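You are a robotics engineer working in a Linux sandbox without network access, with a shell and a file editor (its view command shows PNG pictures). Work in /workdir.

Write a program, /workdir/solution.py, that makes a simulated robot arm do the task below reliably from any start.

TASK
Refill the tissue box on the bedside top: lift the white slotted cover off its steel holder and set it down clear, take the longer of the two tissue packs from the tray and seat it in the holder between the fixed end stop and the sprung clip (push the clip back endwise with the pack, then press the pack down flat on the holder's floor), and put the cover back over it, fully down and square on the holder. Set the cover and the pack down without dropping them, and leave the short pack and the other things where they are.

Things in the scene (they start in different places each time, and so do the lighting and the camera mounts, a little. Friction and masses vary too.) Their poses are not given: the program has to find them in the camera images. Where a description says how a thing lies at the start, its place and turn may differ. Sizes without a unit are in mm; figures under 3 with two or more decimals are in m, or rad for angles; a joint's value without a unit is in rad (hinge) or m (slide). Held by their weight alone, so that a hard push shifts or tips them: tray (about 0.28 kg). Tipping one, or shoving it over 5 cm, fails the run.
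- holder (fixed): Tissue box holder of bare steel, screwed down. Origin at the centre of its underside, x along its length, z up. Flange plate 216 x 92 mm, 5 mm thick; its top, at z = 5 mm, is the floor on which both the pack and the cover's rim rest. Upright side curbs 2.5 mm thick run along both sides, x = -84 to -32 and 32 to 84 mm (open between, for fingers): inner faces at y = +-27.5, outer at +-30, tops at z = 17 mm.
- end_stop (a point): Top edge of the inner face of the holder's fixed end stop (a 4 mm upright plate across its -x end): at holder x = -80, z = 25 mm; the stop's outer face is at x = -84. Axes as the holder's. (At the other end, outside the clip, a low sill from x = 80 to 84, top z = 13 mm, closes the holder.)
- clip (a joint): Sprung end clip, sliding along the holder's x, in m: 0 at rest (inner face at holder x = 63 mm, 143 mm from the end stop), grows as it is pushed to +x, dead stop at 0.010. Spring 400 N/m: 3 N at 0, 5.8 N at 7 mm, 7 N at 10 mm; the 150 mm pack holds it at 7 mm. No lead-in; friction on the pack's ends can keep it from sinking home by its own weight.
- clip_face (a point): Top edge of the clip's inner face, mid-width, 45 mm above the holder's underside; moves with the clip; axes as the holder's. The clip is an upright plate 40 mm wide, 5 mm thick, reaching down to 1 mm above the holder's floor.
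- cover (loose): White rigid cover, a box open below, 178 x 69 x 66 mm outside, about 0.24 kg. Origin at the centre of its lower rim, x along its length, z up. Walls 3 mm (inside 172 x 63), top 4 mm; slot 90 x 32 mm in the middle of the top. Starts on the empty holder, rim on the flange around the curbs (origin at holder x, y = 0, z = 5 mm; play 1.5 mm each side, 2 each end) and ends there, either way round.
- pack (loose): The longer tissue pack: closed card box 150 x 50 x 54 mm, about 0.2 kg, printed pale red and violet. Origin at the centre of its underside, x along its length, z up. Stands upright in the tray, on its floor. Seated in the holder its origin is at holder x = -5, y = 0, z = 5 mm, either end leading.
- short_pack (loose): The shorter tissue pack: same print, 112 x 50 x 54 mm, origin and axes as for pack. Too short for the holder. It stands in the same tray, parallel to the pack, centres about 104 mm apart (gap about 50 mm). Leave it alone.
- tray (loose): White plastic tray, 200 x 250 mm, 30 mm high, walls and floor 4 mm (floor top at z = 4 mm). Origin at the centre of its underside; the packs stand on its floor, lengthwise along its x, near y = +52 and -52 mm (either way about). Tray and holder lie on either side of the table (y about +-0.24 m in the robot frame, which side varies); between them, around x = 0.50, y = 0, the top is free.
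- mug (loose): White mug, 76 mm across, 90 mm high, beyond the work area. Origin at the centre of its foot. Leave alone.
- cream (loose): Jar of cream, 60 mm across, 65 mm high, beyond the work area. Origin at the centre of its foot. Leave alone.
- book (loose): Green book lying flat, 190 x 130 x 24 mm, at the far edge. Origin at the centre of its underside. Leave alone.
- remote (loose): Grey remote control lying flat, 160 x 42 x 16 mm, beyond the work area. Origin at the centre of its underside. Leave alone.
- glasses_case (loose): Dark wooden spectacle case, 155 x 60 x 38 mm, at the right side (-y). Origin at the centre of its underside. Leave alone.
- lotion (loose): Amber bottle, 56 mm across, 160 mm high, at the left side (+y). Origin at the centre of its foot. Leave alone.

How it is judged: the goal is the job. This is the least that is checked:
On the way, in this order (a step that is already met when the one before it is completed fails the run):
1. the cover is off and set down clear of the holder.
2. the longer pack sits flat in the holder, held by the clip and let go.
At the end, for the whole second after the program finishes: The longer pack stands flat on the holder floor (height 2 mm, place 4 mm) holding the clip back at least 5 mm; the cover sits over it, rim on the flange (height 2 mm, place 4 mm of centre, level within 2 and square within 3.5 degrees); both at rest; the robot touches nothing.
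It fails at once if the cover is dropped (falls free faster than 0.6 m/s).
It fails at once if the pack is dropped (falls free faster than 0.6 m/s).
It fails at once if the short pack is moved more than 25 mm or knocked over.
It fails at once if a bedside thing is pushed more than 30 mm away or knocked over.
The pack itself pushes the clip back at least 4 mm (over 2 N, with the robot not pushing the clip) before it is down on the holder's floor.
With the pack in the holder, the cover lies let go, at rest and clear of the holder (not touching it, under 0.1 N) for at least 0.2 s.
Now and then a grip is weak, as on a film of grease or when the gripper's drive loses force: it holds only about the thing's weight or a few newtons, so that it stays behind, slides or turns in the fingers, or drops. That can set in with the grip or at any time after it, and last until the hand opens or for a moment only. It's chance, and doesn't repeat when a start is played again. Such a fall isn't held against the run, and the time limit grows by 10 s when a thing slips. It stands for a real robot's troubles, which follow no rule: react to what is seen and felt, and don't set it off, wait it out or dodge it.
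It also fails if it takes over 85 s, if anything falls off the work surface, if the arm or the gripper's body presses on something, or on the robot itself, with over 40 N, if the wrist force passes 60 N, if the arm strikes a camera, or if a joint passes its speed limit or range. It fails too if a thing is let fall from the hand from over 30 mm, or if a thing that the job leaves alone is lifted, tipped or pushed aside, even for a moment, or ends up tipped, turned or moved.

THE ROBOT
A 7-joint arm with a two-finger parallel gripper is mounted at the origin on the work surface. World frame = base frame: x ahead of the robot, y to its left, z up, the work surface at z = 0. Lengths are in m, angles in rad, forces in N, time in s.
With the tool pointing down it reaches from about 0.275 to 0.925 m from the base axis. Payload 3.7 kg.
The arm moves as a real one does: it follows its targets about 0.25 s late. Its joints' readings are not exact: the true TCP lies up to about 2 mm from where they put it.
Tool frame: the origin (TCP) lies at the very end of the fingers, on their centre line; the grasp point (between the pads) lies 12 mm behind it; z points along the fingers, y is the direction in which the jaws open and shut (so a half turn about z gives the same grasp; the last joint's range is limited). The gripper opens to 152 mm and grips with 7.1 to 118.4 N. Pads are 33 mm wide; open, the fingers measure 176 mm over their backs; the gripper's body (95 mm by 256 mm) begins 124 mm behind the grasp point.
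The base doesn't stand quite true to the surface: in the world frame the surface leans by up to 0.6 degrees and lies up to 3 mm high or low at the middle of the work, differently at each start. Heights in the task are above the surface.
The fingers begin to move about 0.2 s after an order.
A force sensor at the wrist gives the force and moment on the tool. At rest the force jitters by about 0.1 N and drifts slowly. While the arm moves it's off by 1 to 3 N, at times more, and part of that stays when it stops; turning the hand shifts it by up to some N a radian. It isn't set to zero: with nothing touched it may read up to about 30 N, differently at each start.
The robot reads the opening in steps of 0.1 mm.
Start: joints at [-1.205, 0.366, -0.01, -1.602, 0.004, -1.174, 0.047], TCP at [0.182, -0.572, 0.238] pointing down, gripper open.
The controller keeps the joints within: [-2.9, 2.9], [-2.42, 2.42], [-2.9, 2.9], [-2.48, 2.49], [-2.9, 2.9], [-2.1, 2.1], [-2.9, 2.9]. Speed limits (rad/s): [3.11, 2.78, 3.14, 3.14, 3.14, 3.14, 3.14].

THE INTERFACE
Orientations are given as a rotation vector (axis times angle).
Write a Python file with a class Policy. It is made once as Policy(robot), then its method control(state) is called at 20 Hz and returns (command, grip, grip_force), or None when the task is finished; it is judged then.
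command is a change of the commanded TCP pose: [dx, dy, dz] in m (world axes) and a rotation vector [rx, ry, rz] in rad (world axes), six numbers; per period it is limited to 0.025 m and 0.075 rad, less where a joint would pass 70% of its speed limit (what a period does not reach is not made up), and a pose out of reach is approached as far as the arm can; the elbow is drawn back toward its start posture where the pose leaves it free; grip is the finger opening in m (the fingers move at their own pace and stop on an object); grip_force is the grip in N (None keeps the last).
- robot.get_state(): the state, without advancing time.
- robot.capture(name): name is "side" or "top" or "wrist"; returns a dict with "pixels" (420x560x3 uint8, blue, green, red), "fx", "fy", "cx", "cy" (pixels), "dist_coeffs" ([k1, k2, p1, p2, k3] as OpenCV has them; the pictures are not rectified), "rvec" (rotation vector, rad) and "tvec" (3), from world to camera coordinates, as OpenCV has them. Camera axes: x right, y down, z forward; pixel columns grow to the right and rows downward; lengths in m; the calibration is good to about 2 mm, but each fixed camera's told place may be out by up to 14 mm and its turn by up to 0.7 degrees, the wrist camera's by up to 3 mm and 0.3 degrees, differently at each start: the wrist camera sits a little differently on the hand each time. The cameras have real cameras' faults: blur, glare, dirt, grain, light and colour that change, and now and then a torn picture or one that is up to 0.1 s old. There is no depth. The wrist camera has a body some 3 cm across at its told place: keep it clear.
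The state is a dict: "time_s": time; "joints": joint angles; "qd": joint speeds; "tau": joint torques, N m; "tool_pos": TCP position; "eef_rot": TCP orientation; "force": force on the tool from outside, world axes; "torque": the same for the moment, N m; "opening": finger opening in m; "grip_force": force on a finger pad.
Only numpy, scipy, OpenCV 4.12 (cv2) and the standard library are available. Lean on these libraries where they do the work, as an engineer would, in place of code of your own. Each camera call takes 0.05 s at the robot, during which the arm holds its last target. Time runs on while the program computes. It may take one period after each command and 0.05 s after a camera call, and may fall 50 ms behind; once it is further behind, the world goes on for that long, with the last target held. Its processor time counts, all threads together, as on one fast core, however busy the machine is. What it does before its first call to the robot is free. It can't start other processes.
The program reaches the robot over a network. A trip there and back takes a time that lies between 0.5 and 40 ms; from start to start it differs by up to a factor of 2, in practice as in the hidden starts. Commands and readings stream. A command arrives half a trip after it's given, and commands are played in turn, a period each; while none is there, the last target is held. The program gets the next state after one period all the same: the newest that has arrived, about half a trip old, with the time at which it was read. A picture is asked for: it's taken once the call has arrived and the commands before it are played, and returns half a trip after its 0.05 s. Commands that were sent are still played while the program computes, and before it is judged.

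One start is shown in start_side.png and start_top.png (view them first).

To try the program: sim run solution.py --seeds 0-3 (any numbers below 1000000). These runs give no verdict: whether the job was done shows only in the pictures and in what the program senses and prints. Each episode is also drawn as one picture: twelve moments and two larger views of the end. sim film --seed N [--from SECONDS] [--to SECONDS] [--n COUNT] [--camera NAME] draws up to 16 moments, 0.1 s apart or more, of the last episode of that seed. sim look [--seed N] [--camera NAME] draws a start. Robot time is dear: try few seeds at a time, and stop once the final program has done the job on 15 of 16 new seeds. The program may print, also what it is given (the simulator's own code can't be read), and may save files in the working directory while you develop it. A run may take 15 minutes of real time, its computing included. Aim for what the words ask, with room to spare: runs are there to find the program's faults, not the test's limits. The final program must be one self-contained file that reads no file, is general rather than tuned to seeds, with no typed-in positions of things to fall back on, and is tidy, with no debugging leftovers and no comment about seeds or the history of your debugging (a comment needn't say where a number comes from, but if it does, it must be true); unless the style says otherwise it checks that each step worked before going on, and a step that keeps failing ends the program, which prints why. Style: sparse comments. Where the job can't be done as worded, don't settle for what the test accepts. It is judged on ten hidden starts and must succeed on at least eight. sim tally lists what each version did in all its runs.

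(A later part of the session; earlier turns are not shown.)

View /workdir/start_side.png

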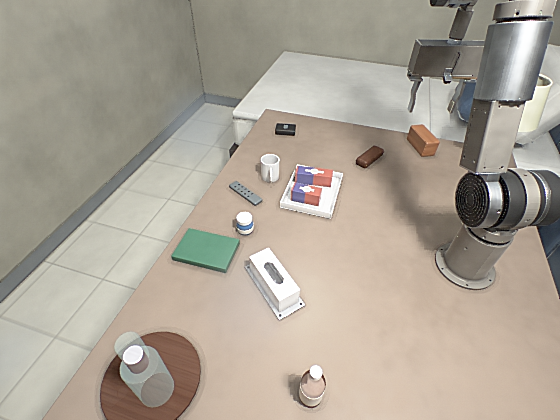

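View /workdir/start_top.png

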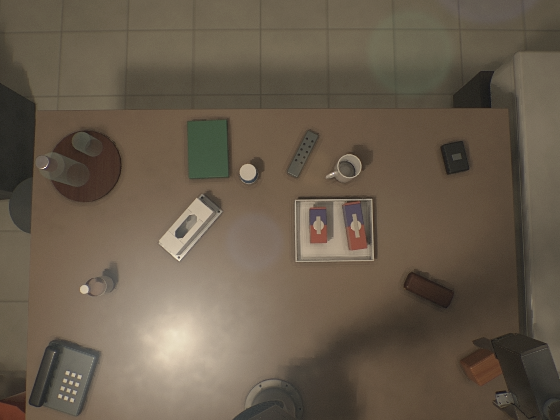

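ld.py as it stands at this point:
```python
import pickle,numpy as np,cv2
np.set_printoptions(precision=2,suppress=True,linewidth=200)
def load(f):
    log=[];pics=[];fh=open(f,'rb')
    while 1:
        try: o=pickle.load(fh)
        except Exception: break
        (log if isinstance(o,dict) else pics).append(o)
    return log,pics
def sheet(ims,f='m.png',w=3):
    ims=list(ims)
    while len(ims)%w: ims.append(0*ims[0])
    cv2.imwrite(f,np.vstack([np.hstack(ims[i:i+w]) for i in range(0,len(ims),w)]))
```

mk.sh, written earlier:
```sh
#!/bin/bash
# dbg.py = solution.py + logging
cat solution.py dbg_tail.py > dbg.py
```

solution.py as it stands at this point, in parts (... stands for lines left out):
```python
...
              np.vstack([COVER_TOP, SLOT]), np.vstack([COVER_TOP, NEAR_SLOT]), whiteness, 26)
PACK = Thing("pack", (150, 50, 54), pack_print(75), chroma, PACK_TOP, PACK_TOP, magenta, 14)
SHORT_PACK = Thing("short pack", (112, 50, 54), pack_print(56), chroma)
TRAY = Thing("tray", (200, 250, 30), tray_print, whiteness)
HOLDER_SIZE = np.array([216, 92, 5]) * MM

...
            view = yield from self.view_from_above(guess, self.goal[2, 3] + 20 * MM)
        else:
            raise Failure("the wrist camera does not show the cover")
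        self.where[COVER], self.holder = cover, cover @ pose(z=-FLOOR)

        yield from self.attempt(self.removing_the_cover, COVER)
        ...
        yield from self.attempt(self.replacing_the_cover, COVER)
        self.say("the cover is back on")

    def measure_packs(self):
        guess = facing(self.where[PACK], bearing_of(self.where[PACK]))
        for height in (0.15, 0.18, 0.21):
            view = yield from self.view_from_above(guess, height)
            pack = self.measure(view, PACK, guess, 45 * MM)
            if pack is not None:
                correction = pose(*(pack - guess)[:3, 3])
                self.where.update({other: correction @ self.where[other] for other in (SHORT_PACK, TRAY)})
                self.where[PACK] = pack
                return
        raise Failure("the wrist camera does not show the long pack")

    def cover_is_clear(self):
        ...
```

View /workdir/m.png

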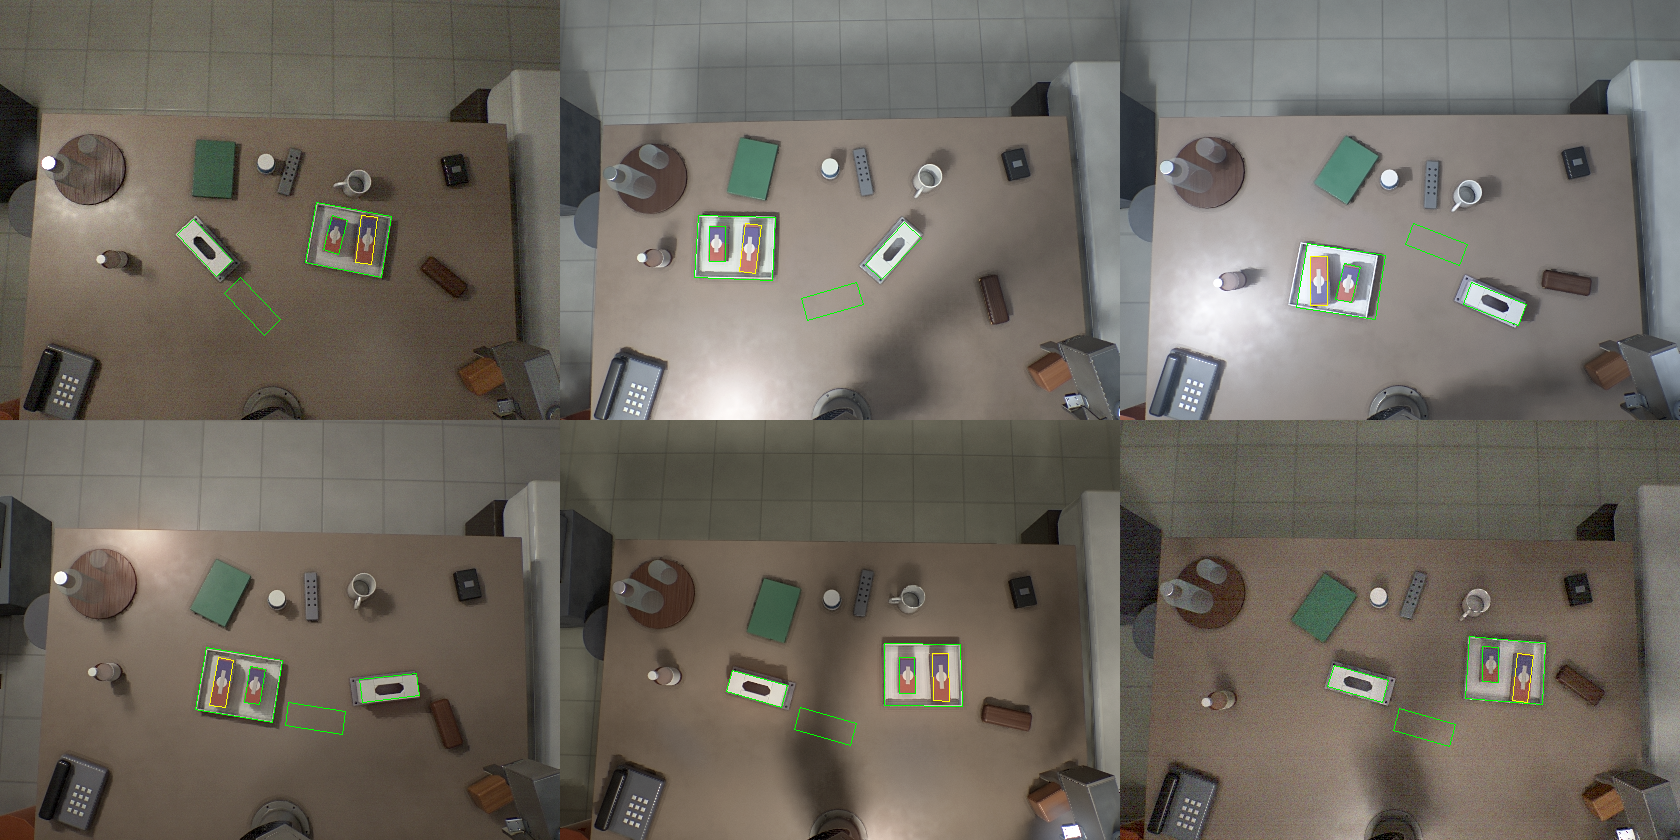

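```bash
cd /workdir; python3 - <<'E'
s=open('solution.py').read()
s=s.replace('''TRAY = Thing("tray", (200, 250, 30), tray_print, whiteness)''','''TRAY = Thing("tray", (200, 250, 30), tray_print, whiteness, rectangle(100, 125, 30, 1)[::3])''')
s=s.replace('''                correction = pose(*(pack - guess)[:3, 3])
                self.where.update({other: correction @ self.where[other] for other in (SHORT_PACK, TRAY)})
                self.where[PACK] = pack
                return
''','''                self.shift_estimates((SHORT_PACK, TRAY), pack - guess)
                short = self.where[SHORT_PACK]
                self.where[SHORT_PACK], _ = view.search(SHORT_PACK, short[:3, 3], 8 * MM, fan(short, 6, 3))
                tray, share = fit([view], TRAY.edges, whiteness, self.where[TRAY], (8, 8, 2, 0.01, 0.01, 3), (12, 9, 6, 3, 2))
                self.where.update({PACK: pack, TRAY: tray if share > 0.5 else self.where[TRAY]})
                return
''')
s=s.replace('''        self.where[COVER], self.holder = cover''','''        self.shift_estimates((PACK, SHORT_PACK, TRAY), cover - guess)
        self.where[COVER], self.holder = cover''')
s=s.replace('''    def measure_packs(self):''','''    def shift_estimates(self, things, error):
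        self.where.update({thing: pose(*error[:3, 3]) @ self.where[thing] for thing in things})

    def measure_packs(self):''')
open('solution.py','w').write(s)
E
./mk.sh; sim run dbg.py --seeds 3; cat $(ls d/r_*.txt | tail -1)
```

```text
seed 3: ran (55.78 s, 0.22 s of it while the program computed)
  peaks (forces smoothed over 0.04 s; joint_speed as a share of its limit): {'wrist_N': 27.43, 'joint_speed': 0.4}
  printed:
    d/r_1799217291708999
     12.5 s  the cover is off
     28.8 s  the pack did not go in (clip force 5.8 N)
     40.5 s  the pack is seated
     54.2 s  the cover is back on
seed 3 drawn, picture: /workdir/pics/film_6_3.png
1 run
  2.7   fit calibrate [ 0.16  0.61 -1.57  0.   -0.   -0.03] 0.93
  2.7   fit measure [ 455.33 -327.13   -0.5     0.      0.    -81.59] 1.00
  2.7   fit measure [ 455.24 -326.56   -0.73   -0.      0.72  -81.6 ] 1.00
  5.2   fit measure_in_hand [  -0.11    0.36   27.12 -180.     -0.12   -0.04] 0.97
  5.2   fit measure_in_hand [   0.02    0.37   27.25 -180.     -0.     -0.05] 0.97
  6.8   fit measure_in_hand [   0.1     0.05   28.54 -180.      0.07   -0.05] 0.93
  6.8   fit measure_in_hand [   0.02    0.04   28.47 -180.     -0.     -0.04] 0.93
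 12.5   fit measure [359.59 -99.72  -5.48   0.     0.   -96.56] 1.00
 12.5   fit measure [359.63 -99.29  -5.57  -0.     0.61 -96.58] 1.00
 12.5 the cover is off
 14.4   fit measure_holder [-0.19  0.74 -0.11  0.    0.   -0.05] 0.99
 14.4   fit measure_holder [-0.24  0.69 -0.01  0.    0.   -0.04] 1.00
 14.4   fit measure_holder [ 0.18  0.29 -0.01  0.    0.   -0.04] 0.89
 16.9   fit measure [462.87 195.72  -2.33   0.    -0.    -7.92] 0.94
 16.9   fit measure [463.68 195.63  -2.31   0.    -1.13  -7.98] 0.97
 16.9   fit measure_packs [453.92 143.5   -5.73  -0.    -0.    -7.25] 0.98
 19.3   fit measure_in_hand [  1.13   0.1   13.32 180.     0.15  -0.03] 0.94
 19.3   fit measure_in_hand [   1.      0.11   13.25 -180.     -0.     -0.04] 0.94
 20.9   fit measure_in_hand [   2.15    0.08   11.76 -180.      1.2     0.01] 0.98
 20.9   fit measure_in_hand [   2.69    0.07   10.54 -180.      0.      0.01] 0.88
 23.2   fit measure_in_hand [   2.05    0.06   11.5  -180.      1.08    0.06] 0.80
 23.2   fit measure_in_hand [  1.01   0.03  10.71 180.     0.     0.11] 0.72
 28.8   fit measure_in_hand [  5.89  -0.33   6.42 179.98   7.4   -0.23] 0.80
 28.8 the pack did not go in (clip force 5.8 N)
 31.1   fit measure_in_hand [   7.16    0.2     9.24 -180.      8.75   -0.05] 0.96
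 31.1   fit measure_in_hand [   5.73    0.15    8.4  -179.99    7.4     0.03] 0.96
 31.1   fit measure_in_hand [  7.8    0.13   8.86 179.98   9.28  -0.16] 0.96
 38.2   fit measure_in_hand [  9.32   0.13   9.35 179.95  10.85  -0.33] 0.96
 40.5   fit measure [ 4.33  2.2   4.27 -0.    0.    0.37] 0.94
 40.5   fit measure [3.37 2.15 4.43 0.   1.39 0.39] 0.82
 40.5 the pack is seated
 42.3   fit measure [359.58 -99.74  -5.85   0.     0.   -96.57] 1.00
 42.3   fit measure [359.62 -99.35  -5.95   0.     0.51 -96.59] 1.00
 44.6   fit measure_in_hand [  -1.03    0.36   27.23 -180.     -0.33   -0.12] 1.00
 44.6   fit measure_in_hand [  -0.66    0.38   27.58 -180.     -0.     -0.14] 1.00
 46.3   fit measure_in_hand [ -1.39   0.13  26.83 180.    -0.62   0.03] 0.98
 46.3   fit measure_in_hand [ -0.7    0.15  27.44 180.    -0.     0.  ] 0.98
 47.8   fit measure_in_hand [  -1.24    0.13   26.75 -180.     -0.49   -0.06] 0.97
 47.8   fit measure_in_hand [ -0.69   0.16  27.26 180.    -0.    -0.09] 0.97
 52.1   fit measure_in_hand [  -0.87    0.46   27.05 -180.     -0.08   -0.19] 0.97
 52.1   fit measure_in_hand [  -0.78    0.46   27.13 -180.     -0.     -0.19] 0.97
 54.2   fit measure [-0.19  0.32  5.02  0.    0.   -0.04] 1.00
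 54.2   fit measure [-0.47  0.31  4.96  0.    0.38 -0.04] 1.00
 54.2 the cover is back on
```

View /workdir/pics/film_6_3.png

```bash
cd /workdir; cat > tr.py <<'E'
import sys,glob
from ld import *
from solution import *
np.set_printoptions(precision=1)
def show(T): return np.r_[T[:3,3]*1e3,Rotation.from_matrix(T[:3,:3]).as_euler('xyz',degrees=True)]
f=sorted(glob.glob('d/r_*%s*.pkl'%sys.argv[1]))[-1]; log,pics=load(f); a,b=map(float,sys.argv[2:4]); k=int(sys.argv[4]) if len(sys.argv)>4 else 2
L=[l for l in log if a<=l['time_s']<=b]; w0=np.r_[L[0]['force'],L[0]['torque']]
fm=lambda v,p=1:' '.join('%6.*f'%(p,x) for x in v)
for l in L[::k]:
    H=l['holder']; T=pose(*l['tool_pos'],l['eef_rot']); w=np.r_[l['force'],l['torque']]-w0
    print('%.2f'%l['time_s'],fm(show(inv(H)@T@l['in_hand'])),'|g',fm((inv(H)@l['goal']@l['in_hand'])[:3,3]*1e3),'|F',fm(w[:3]@H[:3,:3]),fm(w[3:]@H[:3,:3],2),'|%.1f %.1f'%(l['opening']*1e3,l['grip_force']),l['at'][-22:])
E
cat > pc.py <<'E'
import sys,glob
from ld import *
f=sorted(glob.glob('d/r_*%s*.pkl'%sys.argv[1]))[-1]; log,pics=load(f); a,b=map(float,sys.argv[2:4]); ims={}
for tag,n,c,st in pics:
    if a<=st['time_s']<=b:
        im=c['pixels'].copy(); cv2.putText(im,'%.1f %s'%(st['time_s'],tag[-50:]),(5,410),0,.5,(0,255,255)); ims[st['time_s'],n]=im
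sheet(ims.values())
E
python3 tr.py 708999 23.2 29; python3 tr.py 708999 34.5 38.8; python3 tr.py 708999 48.5 52.5; python3 pc.py 708999 19 41
```

View /workdir/m.png

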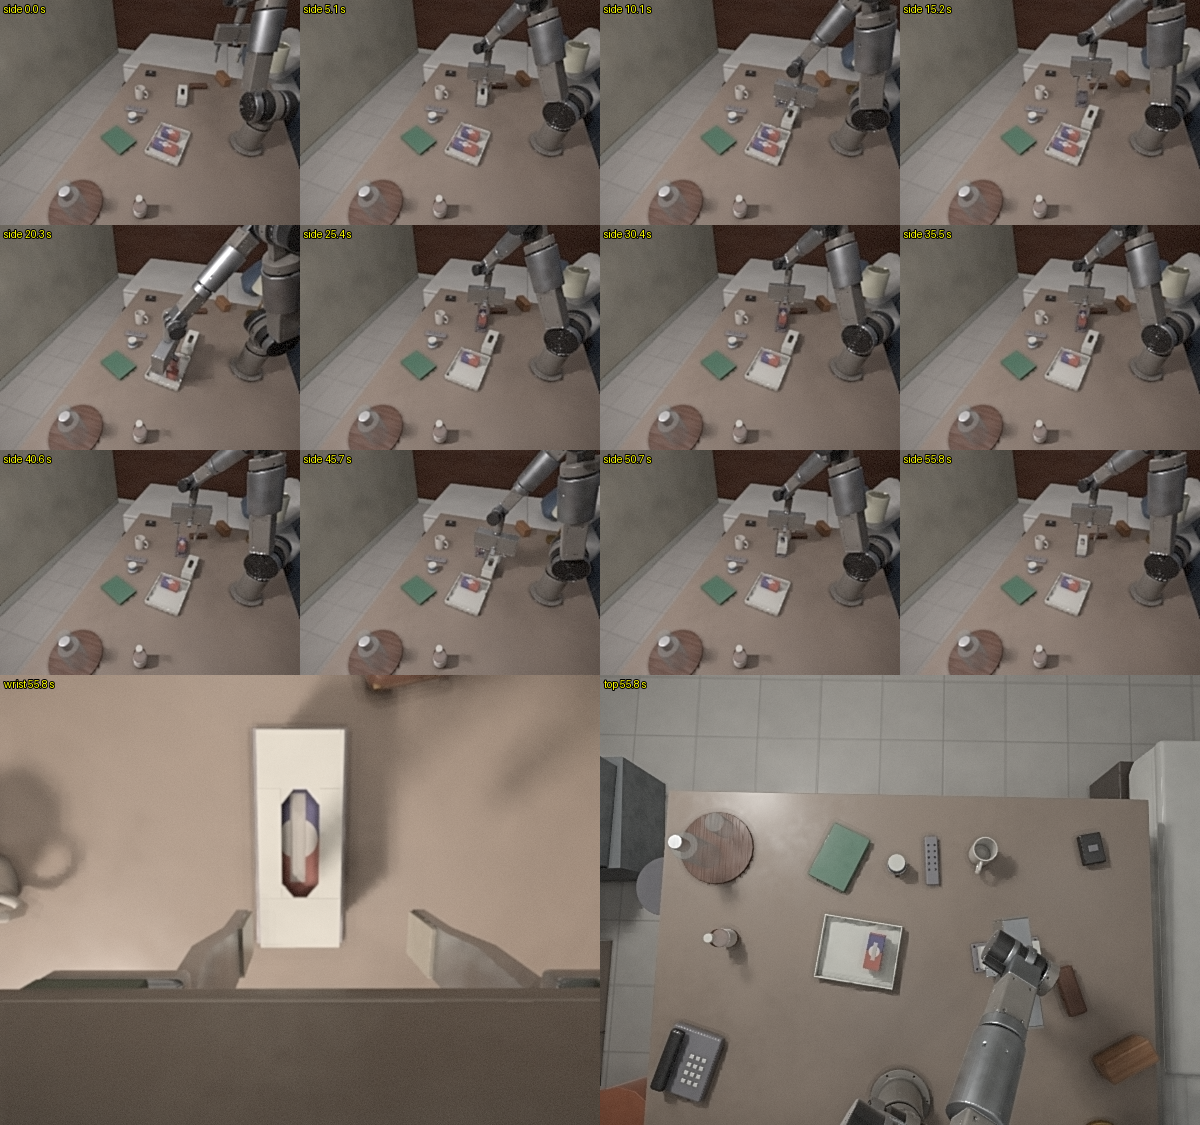

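```text
23.43   16.3    0.7   86.6    0.1   -0.0   -0.1 |g   17.3    0.0   84.2 |F    0.0    0.0    0.0   0.00   0.00   0.00 |50.0 13.0 _pack/insert_pack/move
23.53   16.9    0.5   86.3    0.1   -0.0   -0.1 |g   17.4    0.0   80.9 |F   -0.2   -0.5    0.2  -0.01   0.01   0.00 |50.0 13.0 _pack/insert_pack/move
23.63   17.2    0.4   86.0    0.0   -0.0   -0.1 |g   17.5    0.0   75.3 |F   -0.1   -0.4    0.4  -0.01   0.00   0.01 |50.0 13.0 _pack/insert_pack/move
23.73   17.4    0.7   85.3   -0.0    0.0   -0.1 |g   17.5    0.0   68.6 |F   -0.5   -0.4    1.5  -0.01   0.02  -0.00 |50.0 13.0 _pack/insert_pack/move
23.83   19.7    3.0   83.1    0.2   -0.2   -0.0 |g   17.6    0.0   61.8 |F    0.2    1.2    1.6   0.19  -0.14  -0.00 |50.0 13.0 _pack/insert_pack/move
23.93   20.2    3.0   77.5    0.2   -0.2   -0.0 |g   17.7    0.0   55.1 |F   -0.2    0.2    1.2   0.02  -0.02  -0.00 |50.0 13.0 _pack/insert_pack/move
24.03   19.1    1.5   70.4    0.1   -0.1   -0.1 |g   17.8    0.0   48.4 |F   -0.8    0.1    0.3  -0.03   0.02   0.01 |50.0 13.0 _pack/insert_pack/move
24.13   18.7    0.7   63.4    0.0   -0.1   -0.1 |g   17.9    0.0   42.0 |F   -0.6   -0.8    0.4  -0.01   0.03   0.01 |50.0 13.0 _pack/insert_pack/move
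24.23   18.6    0.3   56.6   -0.0   -0.1   -0.0 |g   18.0    0.0   37.5 |F   -0.5   -0.5    0.6  -0.00   0.01   0.00 |50.0 13.0 _pack/insert_pack/move
24.33   18.5    0.1   50.0   -0.0   -0.1   -0.0 |g   18.0    0.0   35.3 |F   -0.8   -0.3   -0.4   0.00   0.01  -0.01 |50.0 13.0 _pack/insert_pack/move
24.43   18.4   -0.0   44.2   -0.0   -0.1   -0.0 |g   18.0    0.0   35.0 |F    0.2   -1.2    0.3   0.01   0.02  -0.00 |50.0 13.0 ack/insert_pack/settle
24.53   18.4   -0.2   39.9   -0.0   -0.1   -0.0 |g   18.0    0.0   35.0 |F   -0.2   -0.4    0.2   0.01   0.00   0.01 |50.0 13.0 ack/insert_pack/settle
24.63   18.4   -0.2   37.6   -0.0   -0.1   -0.0 |g   17.9    0.0   35.0 |F   -0.1   -0.6   -0.1   0.00   0.00   0.01 |50.0 13.0 _pack/insert_pack/move
24.73   18.5   -0.1   36.5   -0.0   -0.1   -0.0 |g   17.2    0.0   34.7 |F    0.0   -0.4    0.3   0.02   0.02   0.00 |50.0 13.0 _pack/insert_pack/move
24.83   18.3   -0.2   35.6   -0.0   -0.1   -0.0 |g   15.9    0.0   34.3 |F   -0.1   -0.5    0.3  -0.00   0.01  -0.01 |50.0 13.0 _pack/insert_pack/move
24.93   17.8   -0.4   34.6   -0.1   -0.0   -0.0 |g   14.5    0.0   33.8 |F   -0.0   -0.3    0.3  -0.00  -0.01  -0.01 |50.0 13.0 _pack/insert_pack/move
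25.03   16.7   -0.7   33.5   -0.2    0.0   -0.0 |g   13.1    0.0   33.3 |F   -0.4   -0.1    0.6   0.02  -0.01  -0.00 |50.0 13.0 _pack/insert_pack/move
25.13   15.4   -1.0   32.3   -0.2    0.1   -0.0 |g   11.7    0.0   32.9 |F   -0.5   -0.3    0.1   0.02   0.01   0.01 |50.0 13.0 _pack/insert_pack/move
25.23   14.0   -1.1   31.1   -0.3    0.1    0.0 |g   10.4    0.0   32.4 |F   -0.5   -0.2   -0.3   0.02  -0.01   0.02 |50.0 13.0 _pack/insert_pack/move
25.33   13.1   -0.8   31.2   -0.3    0.1   -0.0 |g    9.0    0.0   31.9 |F   -0.0   -0.5    0.5   0.01   0.01   0.01 |50.0 13.0 _pack/insert_pack/move
25.43   12.5   -0.0   32.0   -0.1    0.0    0.0 |g    7.6    0.0   31.4 |F   -0.3   -0.5    0.7   0.01   0.00   0.01 |50.0 13.0 _pack/insert_pack/move
25.53   11.6    0.5   32.5   -0.1   -0.0   -0.0 |g    6.2    0.0   31.0 |F    0.2   -0.4    0.1  -0.04  -0.15   0.00 |50.0 13.0 _pack/insert_pack/move
25.63   11.3    0.7   32.6    0.0   -0.2    0.0 |g    4.8    0.0   30.5 |F    3.6   -0.7    0.5  -0.11  -0.90   0.01 |50.0 13.0 _pack/insert_pack/move
25.73    9.8    0.6   32.4    0.0   -0.2   -0.0 |g    3.7    0.0   30.1 |F    3.7   -0.8    1.2   0.04  -1.00  -0.02 |50.0 13.0 _pack/insert_pack/move
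25.83    8.0    0.4   32.0    0.1   -0.2   -0.0 |g    3.4    0.0   30.0 |F    4.4    0.0    1.5   0.12  -1.18  -0.05 |50.0 13.0 _pack/insert_pack/move
25.93    6.2    0.1   31.6    0.1   -0.2   -0.0 |g    3.4    0.0   30.0 |F    5.3    0.1    1.4   0.16  -1.36  -0.06 |50.0 13.0 ack/insert_pack/settle
26.03    4.9    0.0   31.3    0.0   -0.2    0.0 |g    3.4    0.0   30.0 |F    5.6   -0.7    1.4   0.01  -1.47  -0.04 |50.0 13.0 ack/insert_pack/settle
26.13    4.3    0.1   31.2    0.0   -0.2    0.0 |g    3.4    0.0   30.0 |F    5.3   -0.2    1.6   0.04  -1.52  -0.04 |50.0 13.0 ack/insert_pack/settle
26.23    4.2    0.0   31.1    0.0   -0.2    0.0 |g    3.4    0.0   30.0 |F    5.3   -0.2    1.6   0.03  -1.53  -0.03 |50.0 13.0 ack/insert_pack/settle
26.33    4.2    0.0   31.1    0.0   -0.2    0.0 |g    3.4    0.0   30.0 |F    5.9   -0.5    1.5  -0.01  -1.55  -0.03 |50.0 13.0 ack/insert_pack/settle
26.43    4.1    0.0   31.0    0.0   -0.2    0.0 |g    3.4    0.0   30.0 |F    5.8   -0.6    1.5  -0.02  -1.56  -0.02 |50.0 13.0 ack/insert_pack/settle
26.53    4.1    0.0   31.0    0.0   -0.2    0.0 |g    3.4    0.0   30.0 |F    5.6   -0.4    1.6  -0.04  -1.53  -0.02 |50.0 13.0 ack/insert_pack/settle
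26.63    4.1    0.0   31.0    0.0   -0.2    0.0 |g    3.4    0.0   30.0 |F    5.6   -0.6    1.4  -0.05  -1.55  -0.02 |50.0 13.0 ack/insert_pack/settle
26.73    4.1    0.0   31.0    0.0   -0.2    0.0 |g    3.4    0.0   30.0 |F    5.7   -0.7    1.5  -0.05  -1.54  -0.00 |50.0 13.0 ack/insert_pack/settle
26.83    4.1    0.0   31.0    0.0   -0.2    0.0 |g    3.4    0.0   30.0 |F    5.5   -0.8    1.4  -0.06  -1.55  -0.01 |50.0 13.0 ack/insert_pack/settle
26.93    4.1    0.0   31.0    0.0   -0.2    0.0 |g    3.4    0.0   30.0 |F    5.8   -0.6    1.4  -0.07  -1.55  -0.01 |50.0 13.0 ack/insert_pack/settle
27.03    4.1    0.0   31.0    0.0   -0.2    0.0 |g    3.4   -0.0   29.4 |F    5.7   -0.6    1.5  -0.07  -1.55  -0.01 |50.0 13.0 pack/insert_pack/lower
27.13    4.1    0.0   31.0    0.0   -0.2    0.0 |g    3.4   -0.0   28.2 |F    5.8   -0.9    1.6  -0.07  -1.55  -0.02 |50.0 13.0 pack/insert_pack/lower
27.23    4.2    0.1   30.8    0.0   -0.2    0.0 |g    3.4   -0.0   27.0 |F    5.8   -0.7    1.5  -0.05  -1.55  -0.03 |50.0 13.0 pack/insert_pack/lower
27.33    4.2    0.2   30.4    0.1   -0.2    0.0 |g    3.4   -0.0   25.8 |F    5.7   -0.8    1.2  -0.08  -1.55  -0.00 |50.0 13.0 pack/insert_pack/lower
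27.43    4.3    0.3   30.0    0.1   -0.2    0.0 |g    3.4   -0.0   24.6 |F    5.6   -1.0    1.0  -0.08  -1.53  -0.01 |50.0 13.0 pack/insert_pack/lower
27.53    4.5    0.5   29.5    0.1   -0.3    0.0 |g    3.4   -0.0   23.4 |F    5.7   -1.1    1.2  -0.10  -1.52  -0.01 |50.0 13.0 pack/insert_pack/lower
27.63    4.6    0.7   29.0    0.2   -0.3    0.0 |g    3.4   -0.0   22.2 |F    5.8   -0.7    1.1  -0.10  -1.49  -0.01 |50.0 13.0 pack/insert_pack/lower
27.73    4.8    0.9   28.5    0.2   -0.3    0.0 |g    3.4   -0.0   21.0 |F    5.9   -0.8    1.4  -0.08  -1.49   0.00 |50.0 13.0 pack/insert_pack/lower
27.83    4.9    1.1   28.0    0.3   -0.4    0.0 |g    3.4   -0.0   19.8 |F    5.8   -0.8    1.2  -0.08  -1.46  -0.02 |50.0 13.0 pack/insert_pack/lower
27.93    5.0    1.2   27.4    0.4   -0.4    0.0 |g    3.4   -0.0   18.6 |F    5.8   -0.4    1.3  -0.07  -1.45  -0.01 |50.0 13.0 pack/insert_pack/lower
28.03    5.1    1.4   26.9    0.4   -0.5    0.0 |g    3.4   -0.0   17.4 |F    5.3   -1.0    1.3  -0.06  -1.44  -0.01 |50.0 13.0 pack/insert_pack/lower
28.13    5.2    1.5   26.4    0.5   -0.5    0.0 |g    3.4   -0.0   16.2 |F    5.5   -0.8    1.2  -0.09  -1.42  -0.00 |50.0 13.0 pack/insert_pack/lower
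28.23    5.3    1.7   25.9    0.5   -0.5    0.0 |g    3.4   -0.0   15.0 |F    5.7   -1.0    1.0  -0.11  -1.42  -0.03 |50.0 13.0 pack/insert_pack/lower
28.33    5.4    1.9   25.3    0.6   -0.6    0.0 |g    3.4   -0.0   13.8 |F    5.4   -0.7    1.8  -0.05  -1.39  -0.02 |50.0 13.0 pack/insert_pack/lower
28.43    5.5    2.0   24.0    0.6   -0.6    0.0 |g    3.4   -0.0   12.6 |F    4.4   -0.2    6.8  -0.03  -1.44  -0.03 |49.9 13.0 pack/insert_pack/lower
28.53    4.9    1.7   21.3    0.5   -0.5    0.0 |g    3.4   -0.0   11.4 |F    4.2    0.3    7.1   0.24  -1.44   0.01 |49.9 13.0 pack/insert_pack/lower
28.63    4.1    0.9   17.8    0.3   -0.3    0.0 |g    3.4   -0.0   10.2 |F    4.6    0.3    7.3   0.36  -1.51   0.03 |49.9 13.0 pack/insert_pack/lower
28.73    3.6    0.2   15.4    0.2   -0.2    0.0 |g    3.4   -0.0    9.0 |F    1.7    0.4   30.6   0.40  -0.48   0.02 |50.0 13.0 pack/insert_pack/lower
28.92    8.5    0.6   18.4    0.1   -7.6    0.3 |g    8.3    0.4   23.0 |F   -0.5   -2.0   29.4  -0.21   0.09   0.03 |50.0 13.0 /insert_pack/rise/move
34.52    3.9   -0.3   28.5   -0.1   -0.1   -0.0 |g    2.6    0.0   30.0 |F    0.0    0.0    0.0   0.00   0.00   0.00 |50.0 13.0 ack/insert_pack/settle
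34.62    3.8   -0.3   28.5   -0.1   -0.1   -0.1 |g    2.6    0.0   30.0 |F    0.2    0.3   -0.4   0.01  -0.07   0.01 |50.0 13.0 ack/insert_pack/settle
34.72    3.9   -0.3   28.6   -0.1   -0.1   -0.1 |g    2.6    0.0   30.0 |F    0.4    0.2   -0.0   0.00  -0.12  -0.01 |50.0 13.0 ack/insert_pack/settle
34.82    3.8   -0.3   28.6   -0.1   -0.1   -0.1 |g    2.6    0.0   30.0 |F    0.6    0.1   -0.2   0.00  -0.16   0.01 |50.0 13.0 ack/insert_pack/settle
34.92    3.8   -0.3   28.6   -0.1   -0.1   -0.1 |g    2.6    0.0   30.0 |F    0.7    0.4    0.2   0.01  -0.16   0.02 |50.0 13.0 ack/insert_pack/settle
35.02    3.8   -0.3   28.6   -0.1   -0.2   -0.1 |g    2.6    0.0   30.0 |F    0.6    0.1    0.0   0.00  -0.17   0.02 |50.0 13.0 ack/insert_pack/settle
35.12    3.9   -0.3   28.6   -0.1   -0.2   -0.1 |g    2.6    0.0   30.0 |F    0.9    0.3    0.0   0.00  -0.17   0.01 |50.0 13.0 ack/insert_pack/settle
35.22    3.8   -0.3   28.6   -0.1   -0.2   -0.1 |g    2.6   -0.0   28.8 |F    0.6    0.2    0.0  -0.00  -0.19   0.01 |50.0 13.0 pack/insert_pack/lower
35.32    3.9   -0.3   28.6   -0.1   -0.2   -0.1 |g    2.6   -0.0   27.6 |F    0.6   -0.0    0.1  -0.04  -0.15   0.03 |50.0 13.0 pack/insert_pack/lower
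35.42    3.9   -0.3   28.4   -0.1   -0.2   -0.1 |g    2.6   -0.0   26.4 |F    0.2   -0.6    0.0  -0.08  -0.03   0.05 |50.0 13.0 pack/insert_pack/lower
35.52    3.8   -0.3   28.2   -0.0   -0.2   -0.1 |g    2.6   -0.0   25.2 |F    0.1   -1.2   -0.3  -0.27  -0.10   0.11 |50.0 13.0 pack/insert_pack/lower
35.62    3.9    0.2   27.9    0.0   -0.2   -0.1 |g    2.6   -0.0   24.0 |F    0.4   -1.5   -0.5  -0.38  -0.15   0.14 |50.0 13.0 pack/insert_pack/lower
35.72    3.9    0.5   27.7    0.1   -0.3   -0.1 |g    2.6   -0.0   22.8 |F   -0.0   -1.1   -0.1  -0.32   0.06   0.12 |50.0 13.0 pack/insert_pack/lower
35.82    4.0    0.7   27.3    0.1   -0.3   -0.1 |g    2.6   -0.0   21.6 |F   -0.7   -1.0    0.0  -0.33   0.22   0.16 |50.0 13.0 pack/insert_pack/lower
35.92    4.2    1.0   27.0    0.2   -0.4   -0.1 |g    2.6   -0.0   20.4 |F   -0.9   -0.8    0.1  -0.30   0.23   0.12 |50.0 13.0 pack/insert_pack/lower
36.02    4.4    1.2   26.6    0.2   -0.5   -0.1 |g    2.6   -0.0   19.2 |F   -0.8   -0.6   -0.4  -0.18   0.22   0.07 |50.0 13.0 pack/insert_pack/lower
36.12    4.5    1.3   26.2    0.3   -0.5   -0.1 |g    2.6   -0.0   18.0 |F   -1.2   -0.8   -0.4  -0.18   0.23   0.08 |50.0 13.0 pack/insert_pack/lower
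36.22    4.7    1.5   25.8    0.3   -0.6   -0.1 |g    2.6   -0.0   16.8 |F   -1.1   -1.0    0.2  -0.23   0.30   0.08 |50.0 13.0 pack/insert_pack/lower
36.32    4.7    1.5   24.6    0.3   -0.6   -0.1 |g    2.6   -0.0   15.6 |F   -1.0   -0.1   -0.4  -0.09   0.26   0.03 |50.0 13.0 pack/insert_pack/lower
36.42    4.6    1.4   23.2    0.3   -0.6   -0.1 |g    2.6   -0.0   14.4 |F   -1.0   -0.4   -0.4  -0.07   0.26   0.03 |50.0 13.0 pack/insert_pack/lower
36.52    4.5    1.4   22.0    0.3   -0.6   -0.1 |g    2.6   -0.0   13.2 |F   -0.9   -0.5   -0.2  -0.08   0.24   0.05 |50.0 13.0 pack/insert_pack/lower
36.62    4.5    1.4   20.8    0.3   -0.6   -0.1 |g    2.6   -0.0   12.0 |F   -1.1   -1.0   -0.2  -0.08   0.24   0.04 |50.0 13.0 pack/insert_pack/lower
36.72    4.5    1.4   19.6    0.3   -0.6   -0.1 |g    2.6   -0.0   10.8 |F   -1.0   -0.4   -0.2  -0.08   0.24   0.04 |50.0 13.0 pack/insert_pack/lower
36.82    4.5    1.4   18.4    0.3   -0.6   -0.1 |g    2.6   -0.0    9.6 |F   -0.9   -0.3   -0.1  -0.07   0.25   0.02 |50.0 13.0 pack/insert_pack/lower
36.92    4.5    1.4   17.2    0.3   -0.6   -0.0 |g    2.6   -0.0    8.4 |F   -0.8   -0.7   -0.2  -0.09   0.23   0.03 |50.0 13.0 pack/insert_pack/lower
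37.02    4.4    1.4   16.0    0.3   -0.6   -0.0 |g    2.6   -0.0    7.2 |F   -0.9   -0.2   -0.2  -0.07   0.25   0.04 |50.0 13.0 pack/insert_pack/lower
37.12    4.4    1.5   14.8    0.3   -0.6   -0.0 |g    2.6   -0.0    6.0 |F   -0.8    0.2   -0.5  -0.08   0.25   0.03 |50.0 13.0 pack/insert_pack/lower
37.22    4.4    1.5   13.6    0.3   -0.6   -0.0 |g    2.6   -0.0    4.8 |F   -0.9   -0.1   -0.1  -0.07   0.24   0.04 |50.0 13.0 pack/insert_pack/lower
37.32    4.1    1.7   12.4    0.3   -0.6   -0.1 |g    2.6   -0.0    3.6 |F   -1.2    0.1    0.2  -0.11   0.20   0.06 |50.0 13.0 pack/insert_pack/lower
37.42    4.2    1.7   11.2    0.3   -0.6   -0.1 |g    2.6   -0.0    2.4 |F   -0.9   -0.3    0.2  -0.08   0.22   0.04 |50.0 13.0 pack/insert_pack/lower
37.52    4.2    1.7   10.0    0.3   -0.6   -0.1 |g    2.6   -0.0    1.2 |F   -0.7    0.2    0.1  -0.05   0.21   0.03 |50.0 13.0 pack/insert_pack/lower
37.62    4.3    1.7    8.8    0.3   -0.6   -0.1 |g    2.6   -0.0    1.0 |F   -0.6    0.0   -0.3  -0.08   0.21   0.03 |50.0 13.0 pack/insert_pack/lower
37.72    4.3    1.7    7.6    0.3   -0.6   -0.1 |g    2.6   -0.0    1.0 |F   -0.4   -0.2   -0.1  -0.06   0.22   0.03 |50.0 13.0 pack/insert_pack/lower
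37.82    4.3    1.7    6.8    0.3   -0.6   -0.1 |g    2.6   -0.0    1.0 |F   -0.8   -0.2   -0.2  -0.04   0.22   0.02 |50.0 13.0 pack/insert_pack/lower
37.92    4.3    1.6    6.4    0.3   -0.6   -0.1 |g    2.6   -0.0    1.0 |F   -1.1   -0.4    1.9  -0.07   0.25   0.03 |50.0 13.0 pack/insert_pack/lower
38.02    4.3    1.7    6.3    0.3   -0.6   -0.1 |g    2.6   -0.0    1.0 |F   -0.9   -0.6    1.9  -0.14   0.27   0.05 |50.0 13.0 pack/insert_pack/lower
38.12    4.3    1.7    6.3    0.3   -0.6   -0.1 |g    2.6   -0.0    1.0 |F   -1.4   -0.9    1.6  -0.15   0.28   0.05 |50.0 13.0 pack/insert_pack/lower
38.22    5.8    1.7    5.5    0.3   -2.2    0.1 |g    4.0   -0.0    0.3 |F   -1.1   -0.7    1.6  -0.14   0.26   0.06 |50.0 13.0 ating_the_pack/release
38.40    5.8    1.7    5.5    0.3   -2.2    0.1 |g    4.0   -0.0    0.3 |F   -1.1   -0.8    1.6  -0.14   0.26   0.04 |50.0 13.0 ating_the_pack/release
38.50    5.8    1.7    5.5    0.3   -2.2    0.1 |g    4.0   -0.0    0.3 |F   -1.4   -0.6    1.8  -0.13   0.27   0.05 |50.0 13.0 ating_the_pack/release
38.60    4.4    2.4    5.1    0.3   -2.0    0.1 |g    4.0   -0.0    0.3 |F   -8.2   -0.7    1.2  -0.12   2.22  -0.06 |58.5 0.0 ating_the_pack/release
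38.70    3.3    2.5    3.5    0.3   -1.9    0.2 |g    4.0   -0.0    6.5 |F   -7.6    0.4    1.4  -0.04   2.14  -0.05 |63.4 0.0 w_from_above/rise/move
38.80    2.7    1.9    1.9    0.2   -1.8    0.2 |g    4.0   -0.0   25.1 |F   -7.5   -0.5    0.9  -0.06   2.12  -0.03 |63.9 0.0 w_from_above/rise/move
48.52    3.4    3.3   79.6    0.2   -0.3    0.1 |g    0.0   -0.0   58.8 |F    0.0    0.0    0.0   0.00   0.00   0.00 |69.0 9.0 cover/lower_cover/move
48.62    2.7    2.3   73.4    0.1   -0.2    0.1 |g    0.0   -0.0   52.9 |F   -0.1   -1.3   -0.1  -0.10   0.09   0.00 |69.0 9.0 cover/lower_cover/move
48.73    1.7    1.0   66.8    0.0   -0.1    0.1 |g    0.0   -0.0   46.9 |F   -0.2   -1.4   -0.6  -0.11   0.10  -0.01 |69.0 9.0 cover/lower_cover/move
48.83    1.3    0.3   60.5   -0.0   -0.1    0.1 |g    0.0   -0.0   40.9 |F   -0.3   -0.3   -0.5  -0.11   0.08  -0.01 |69.0 9.0 cover/lower_cover/move
48.92    1.2    0.0   54.4   -0.0   -0.1    0.1 |g    0.0   -0.0   35.2 |F   -0.3   -0.9   -0.7  -0.10   0.09   0.00 |69.0 9.0 cover/lower_cover/move
49.02    1.2   -0.2   48.4   -0.1   -0.1    0.1 |g    0.0   -0.0   31.2 |F    0.1   -0.8   -1.1  -0.09   0.09  -0.01 |69.0 9.0 cover/lower_cover/move
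49.12    1.2   -0.4   42.6   -0.1   -0.1    0.1 |g    0.0   -0.0   29.2 |F    0.3   -1.0   -1.1  -0.08   0.09  -0.00 |69.0 9.0 cover/lower_cover/move
49.23    1.2   -0.6   37.4   -0.1   -0.1    0.1 |g    0.0   -0.0   29.0 |F    0.3   -0.8   -0.9  -0.10   0.09   0.01 |69.0 9.0 ver/lower_cover/settle
49.33    1.1   -0.7   33.6   -0.1   -0.1    0.1 |g    0.0   -0.0   29.0 |F    0.3   -1.0   -0.6  -0.08   0.09  -0.01 |69.0 9.0 ver/lower_cover/settle
49.42    1.0   -0.6   31.5   -0.1   -0.1    0.1 |g    0.0   -0.0   29.0 |F   -0.2   -0.7   -0.2  -0.08   0.07   0.00 |69.0 9.0 ver/lower_cover/settle
49.52    0.8   -0.3   30.6   -0.1   -0.1    0.2 |g    0.0   -0.0   29.0 |F   -0.5   -1.1   -0.5  -0.08   0.08   0.01 |69.0 9.0 ver/lower_cover/settle
49.62    0.6   -0.0   30.3   -0.0   -0.2    0.2 |g    0.0   -0.0   28.4 |F   -0.0   -0.7   -0.5  -0.08   0.08   0.01 |69.0 9.0 over/lower_cover/lower
49.73    0.3    0.2   30.2   -0.0   -0.1    0.2 |g    0.0   -0.0   27.2 |F   -0.1   -0.7   -0.5  -0.09   0.08   0.00 |69.0 9.0 over/lower_cover/lower
49.83    0.1    0.4   29.8   -0.0   -0.1    0.2 |g    0.0   -0.0   26.0 |F    0.1   -0.6   -0.1  -0.09   0.09  -0.01 |69.0 9.0 over/lower_cover/lower
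49.92    0.1    0.3   29.1   -0.0   -0.1    0.1 |g    0.0   -0.0   24.8 |F    0.0   -0.8   -0.3  -0.07   0.09  -0.01 |69.0 9.0 over/lower_cover/lower
50.02    0.3   -0.1   28.0   -0.0   -0.1    0.1 |g    0.0   -0.0   23.6 |F   -0.2   -1.2   -0.4  -0.10   0.08  -0.01 |69.0 9.0 over/lower_cover/lower
50.12    0.5   -0.4   26.8   -0.0   -0.1    0.0 |g    0.0   -0.0   22.4 |F    0.1   -1.2   -0.3  -0.09   0.08   0.00 |69.0 9.0 over/lower_cover/lower
50.23    0.2   -0.2   25.6    0.0   -0.1   -0.0 |g    0.0   -0.0   21.2 |F   -0.2   -1.0   -0.3  -0.10   0.09  -0.01 |69.0 9.0 over/lower_cover/lower
50.33    0.1   -0.0   24.4    0.0   -0.1   -0.0 |g    0.0   -0.0   20.0 |F   -0.1   -1.0   -0.5  -0.11   0.09  -0.02 |69.0 9.0 over/lower_cover/lower
50.42    0.1    0.1   23.2    0.0   -0.1   -0.1 |g    0.0   -0.0   18.8 |F   -0.1   -0.7   -0.1  -0.07   0.10  -0.01 |69.0 9.0 over/lower_cover/lower
50.52    0.0    0.2   22.0    0.0   -0.0   -0.1 |g    0.0   -0.0   17.6 |F   -0.1   -0.8   -0.4  -0.08   0.08  -0.00 |69.0 9.0 over/lower_cover/lower
50.62    0.0    0.3   20.8    0.0   -0.0   -0.1 |g    0.0   -0.0   16.4 |F   -0.1   -0.7   -0.2  -0.09   0.07   0.01 |69.0 9.0 over/lower_cover/lower
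50.73    0.1    0.2   19.6    0.0   -0.0   -0.1 |g    0.0   -0.0   15.2 |F   -0.0   -0.9   -0.3  -0.10   0.09   0.01 |69.0 9.0 over/lower_cover/lower
50.83    0.1    0.1   18.4    0.0   -0.0   -0.1 |g    0.0   -0.0   14.0 |F   -0.0   -0.7   -0.5  -0.10   0.09   0.00 |69.0 9.0 over/lower_cover/lower
50.92    0.1    0.1   17.2    0.0   -0.0   -0.1 |g    0.0   -0.0   12.8 |F   -0.7   -0.9   -0.6  -0.09   0.08  -0.01 |69.0 9.0 over/lower_cover/lower
51.02    0.1    0.1   16.0    0.0   -0.0   -0.1 |g    0.0   -0.0   11.6 |F   -0.2   -0.6   -0.4  -0.09   0.09  -0.00 |69.0 9.0 over/lower_cover/lower
51.12    0.1    0.1   14.8    0.0   -0.0   -0.1 |g    0.0   -0.0   10.4 |F   -0.3   -0.8   -0.0  -0.08   0.08  -0.00 |69.0 9.0 over/lower_cover/lower
51.23    0.1    0.1   13.6    0.0   -0.0   -0.1 |g    0.0   -0.0    9.2 |F   -0.0   -0.8   -0.6  -0.10   0.08   0.01 |69.0 9.0 over/lower_cover/lower
51.33    0.1    0.1   12.4    0.0   -0.0   -0.1 |g    0.0   -0.0    8.0 |F   -0.2   -0.9   -0.5  -0.09   0.10  -0.02 |69.0 9.0 over/lower_cover/lower
51.42    0.1    0.2   11.2    0.0   -0.0   -0.1 |g    0.0   -0.0    6.8 |F   -0.3   -0.6   -0.2  -0.10   0.09  -0.02 |69.0 9.0 over/lower_cover/lower
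51.52    0.1    0.2   10.0    0.0   -0.0   -0.1 |g    0.0   -0.0    5.6 |F   -0.2   -0.6   -0.6  -0.09   0.09  -0.02 |69.0 9.0 over/lower_cover/lower
51.62    0.1    0.2    8.8    0.0   -0.0   -0.1 |g    0.0   -0.0    4.4 |F   -0.5   -1.0   -1.0  -0.09   0.08   0.00 |69.0 9.0 over/lower_cover/lower
51.73    0.1    0.1    7.6    0.0   -0.0   -0.1 |g    0.0   -0.0    3.2 |F   -0.1   -1.0   -0.6  -0.10   0.08  -0.01 |69.0 9.0 over/lower_cover/lower
51.83    0.1    0.1    6.4    0.0   -0.0   -0.1 |g    0.0   -0.0    2.0 |F   -0.3   -1.0   -0.5  -0.10   0.09  -0.01 |69.0 9.0 over/lower_cover/lower
51.92    0.1    0.1    5.2    0.0   -0.0   -0.1 |g    0.0   -0.0    1.0 |F   -0.0   -0.6   -0.2  -0.09   0.08   0.00 |69.0 9.0 over/lower_cover/lower
52.02    0.4   -0.1    4.2   -0.0   -0.1   -0.0 |g    0.0   -0.0    1.0 |F   -2.4   -2.0   13.1  -0.03   0.64  -0.01 |69.0 9.0 over/lower_cover/lower
52.20    0.5   -0.4    3.8   -0.0   -0.1    0.1 |g   -0.1   -0.3    4.1 |F   -3.7   -3.2   20.3  -0.65   1.01   0.00 |69.0 9.0 cing_the_cover/release
52.30    0.6   -0.4    3.6   -0.0   -0.1    0.1 |g   -0.1   -0.3    4.1 |F   -3.6   -2.9   19.5  -0.62   0.95  -0.00 |69.0 9.0 cing_the_cover/release
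52.40    0.6   -0.4    3.4   -0.0   -0.1    0.1 |g   -0.1   -0.3    4.1 |F   -0.1   -0.5    0.2  -0.02   0.10  -0.02 |70.8 0.0 cing_the_cover/release
52.50    0.6   -0.3    3.5   -0.0   -0.1    0.1 |g   -0.1   -0.3    5.6 |F    0.6   -0.1    2.4  -0.01   0.00  -0.00 |81.2 0.0 w_from_above/rise/move
```

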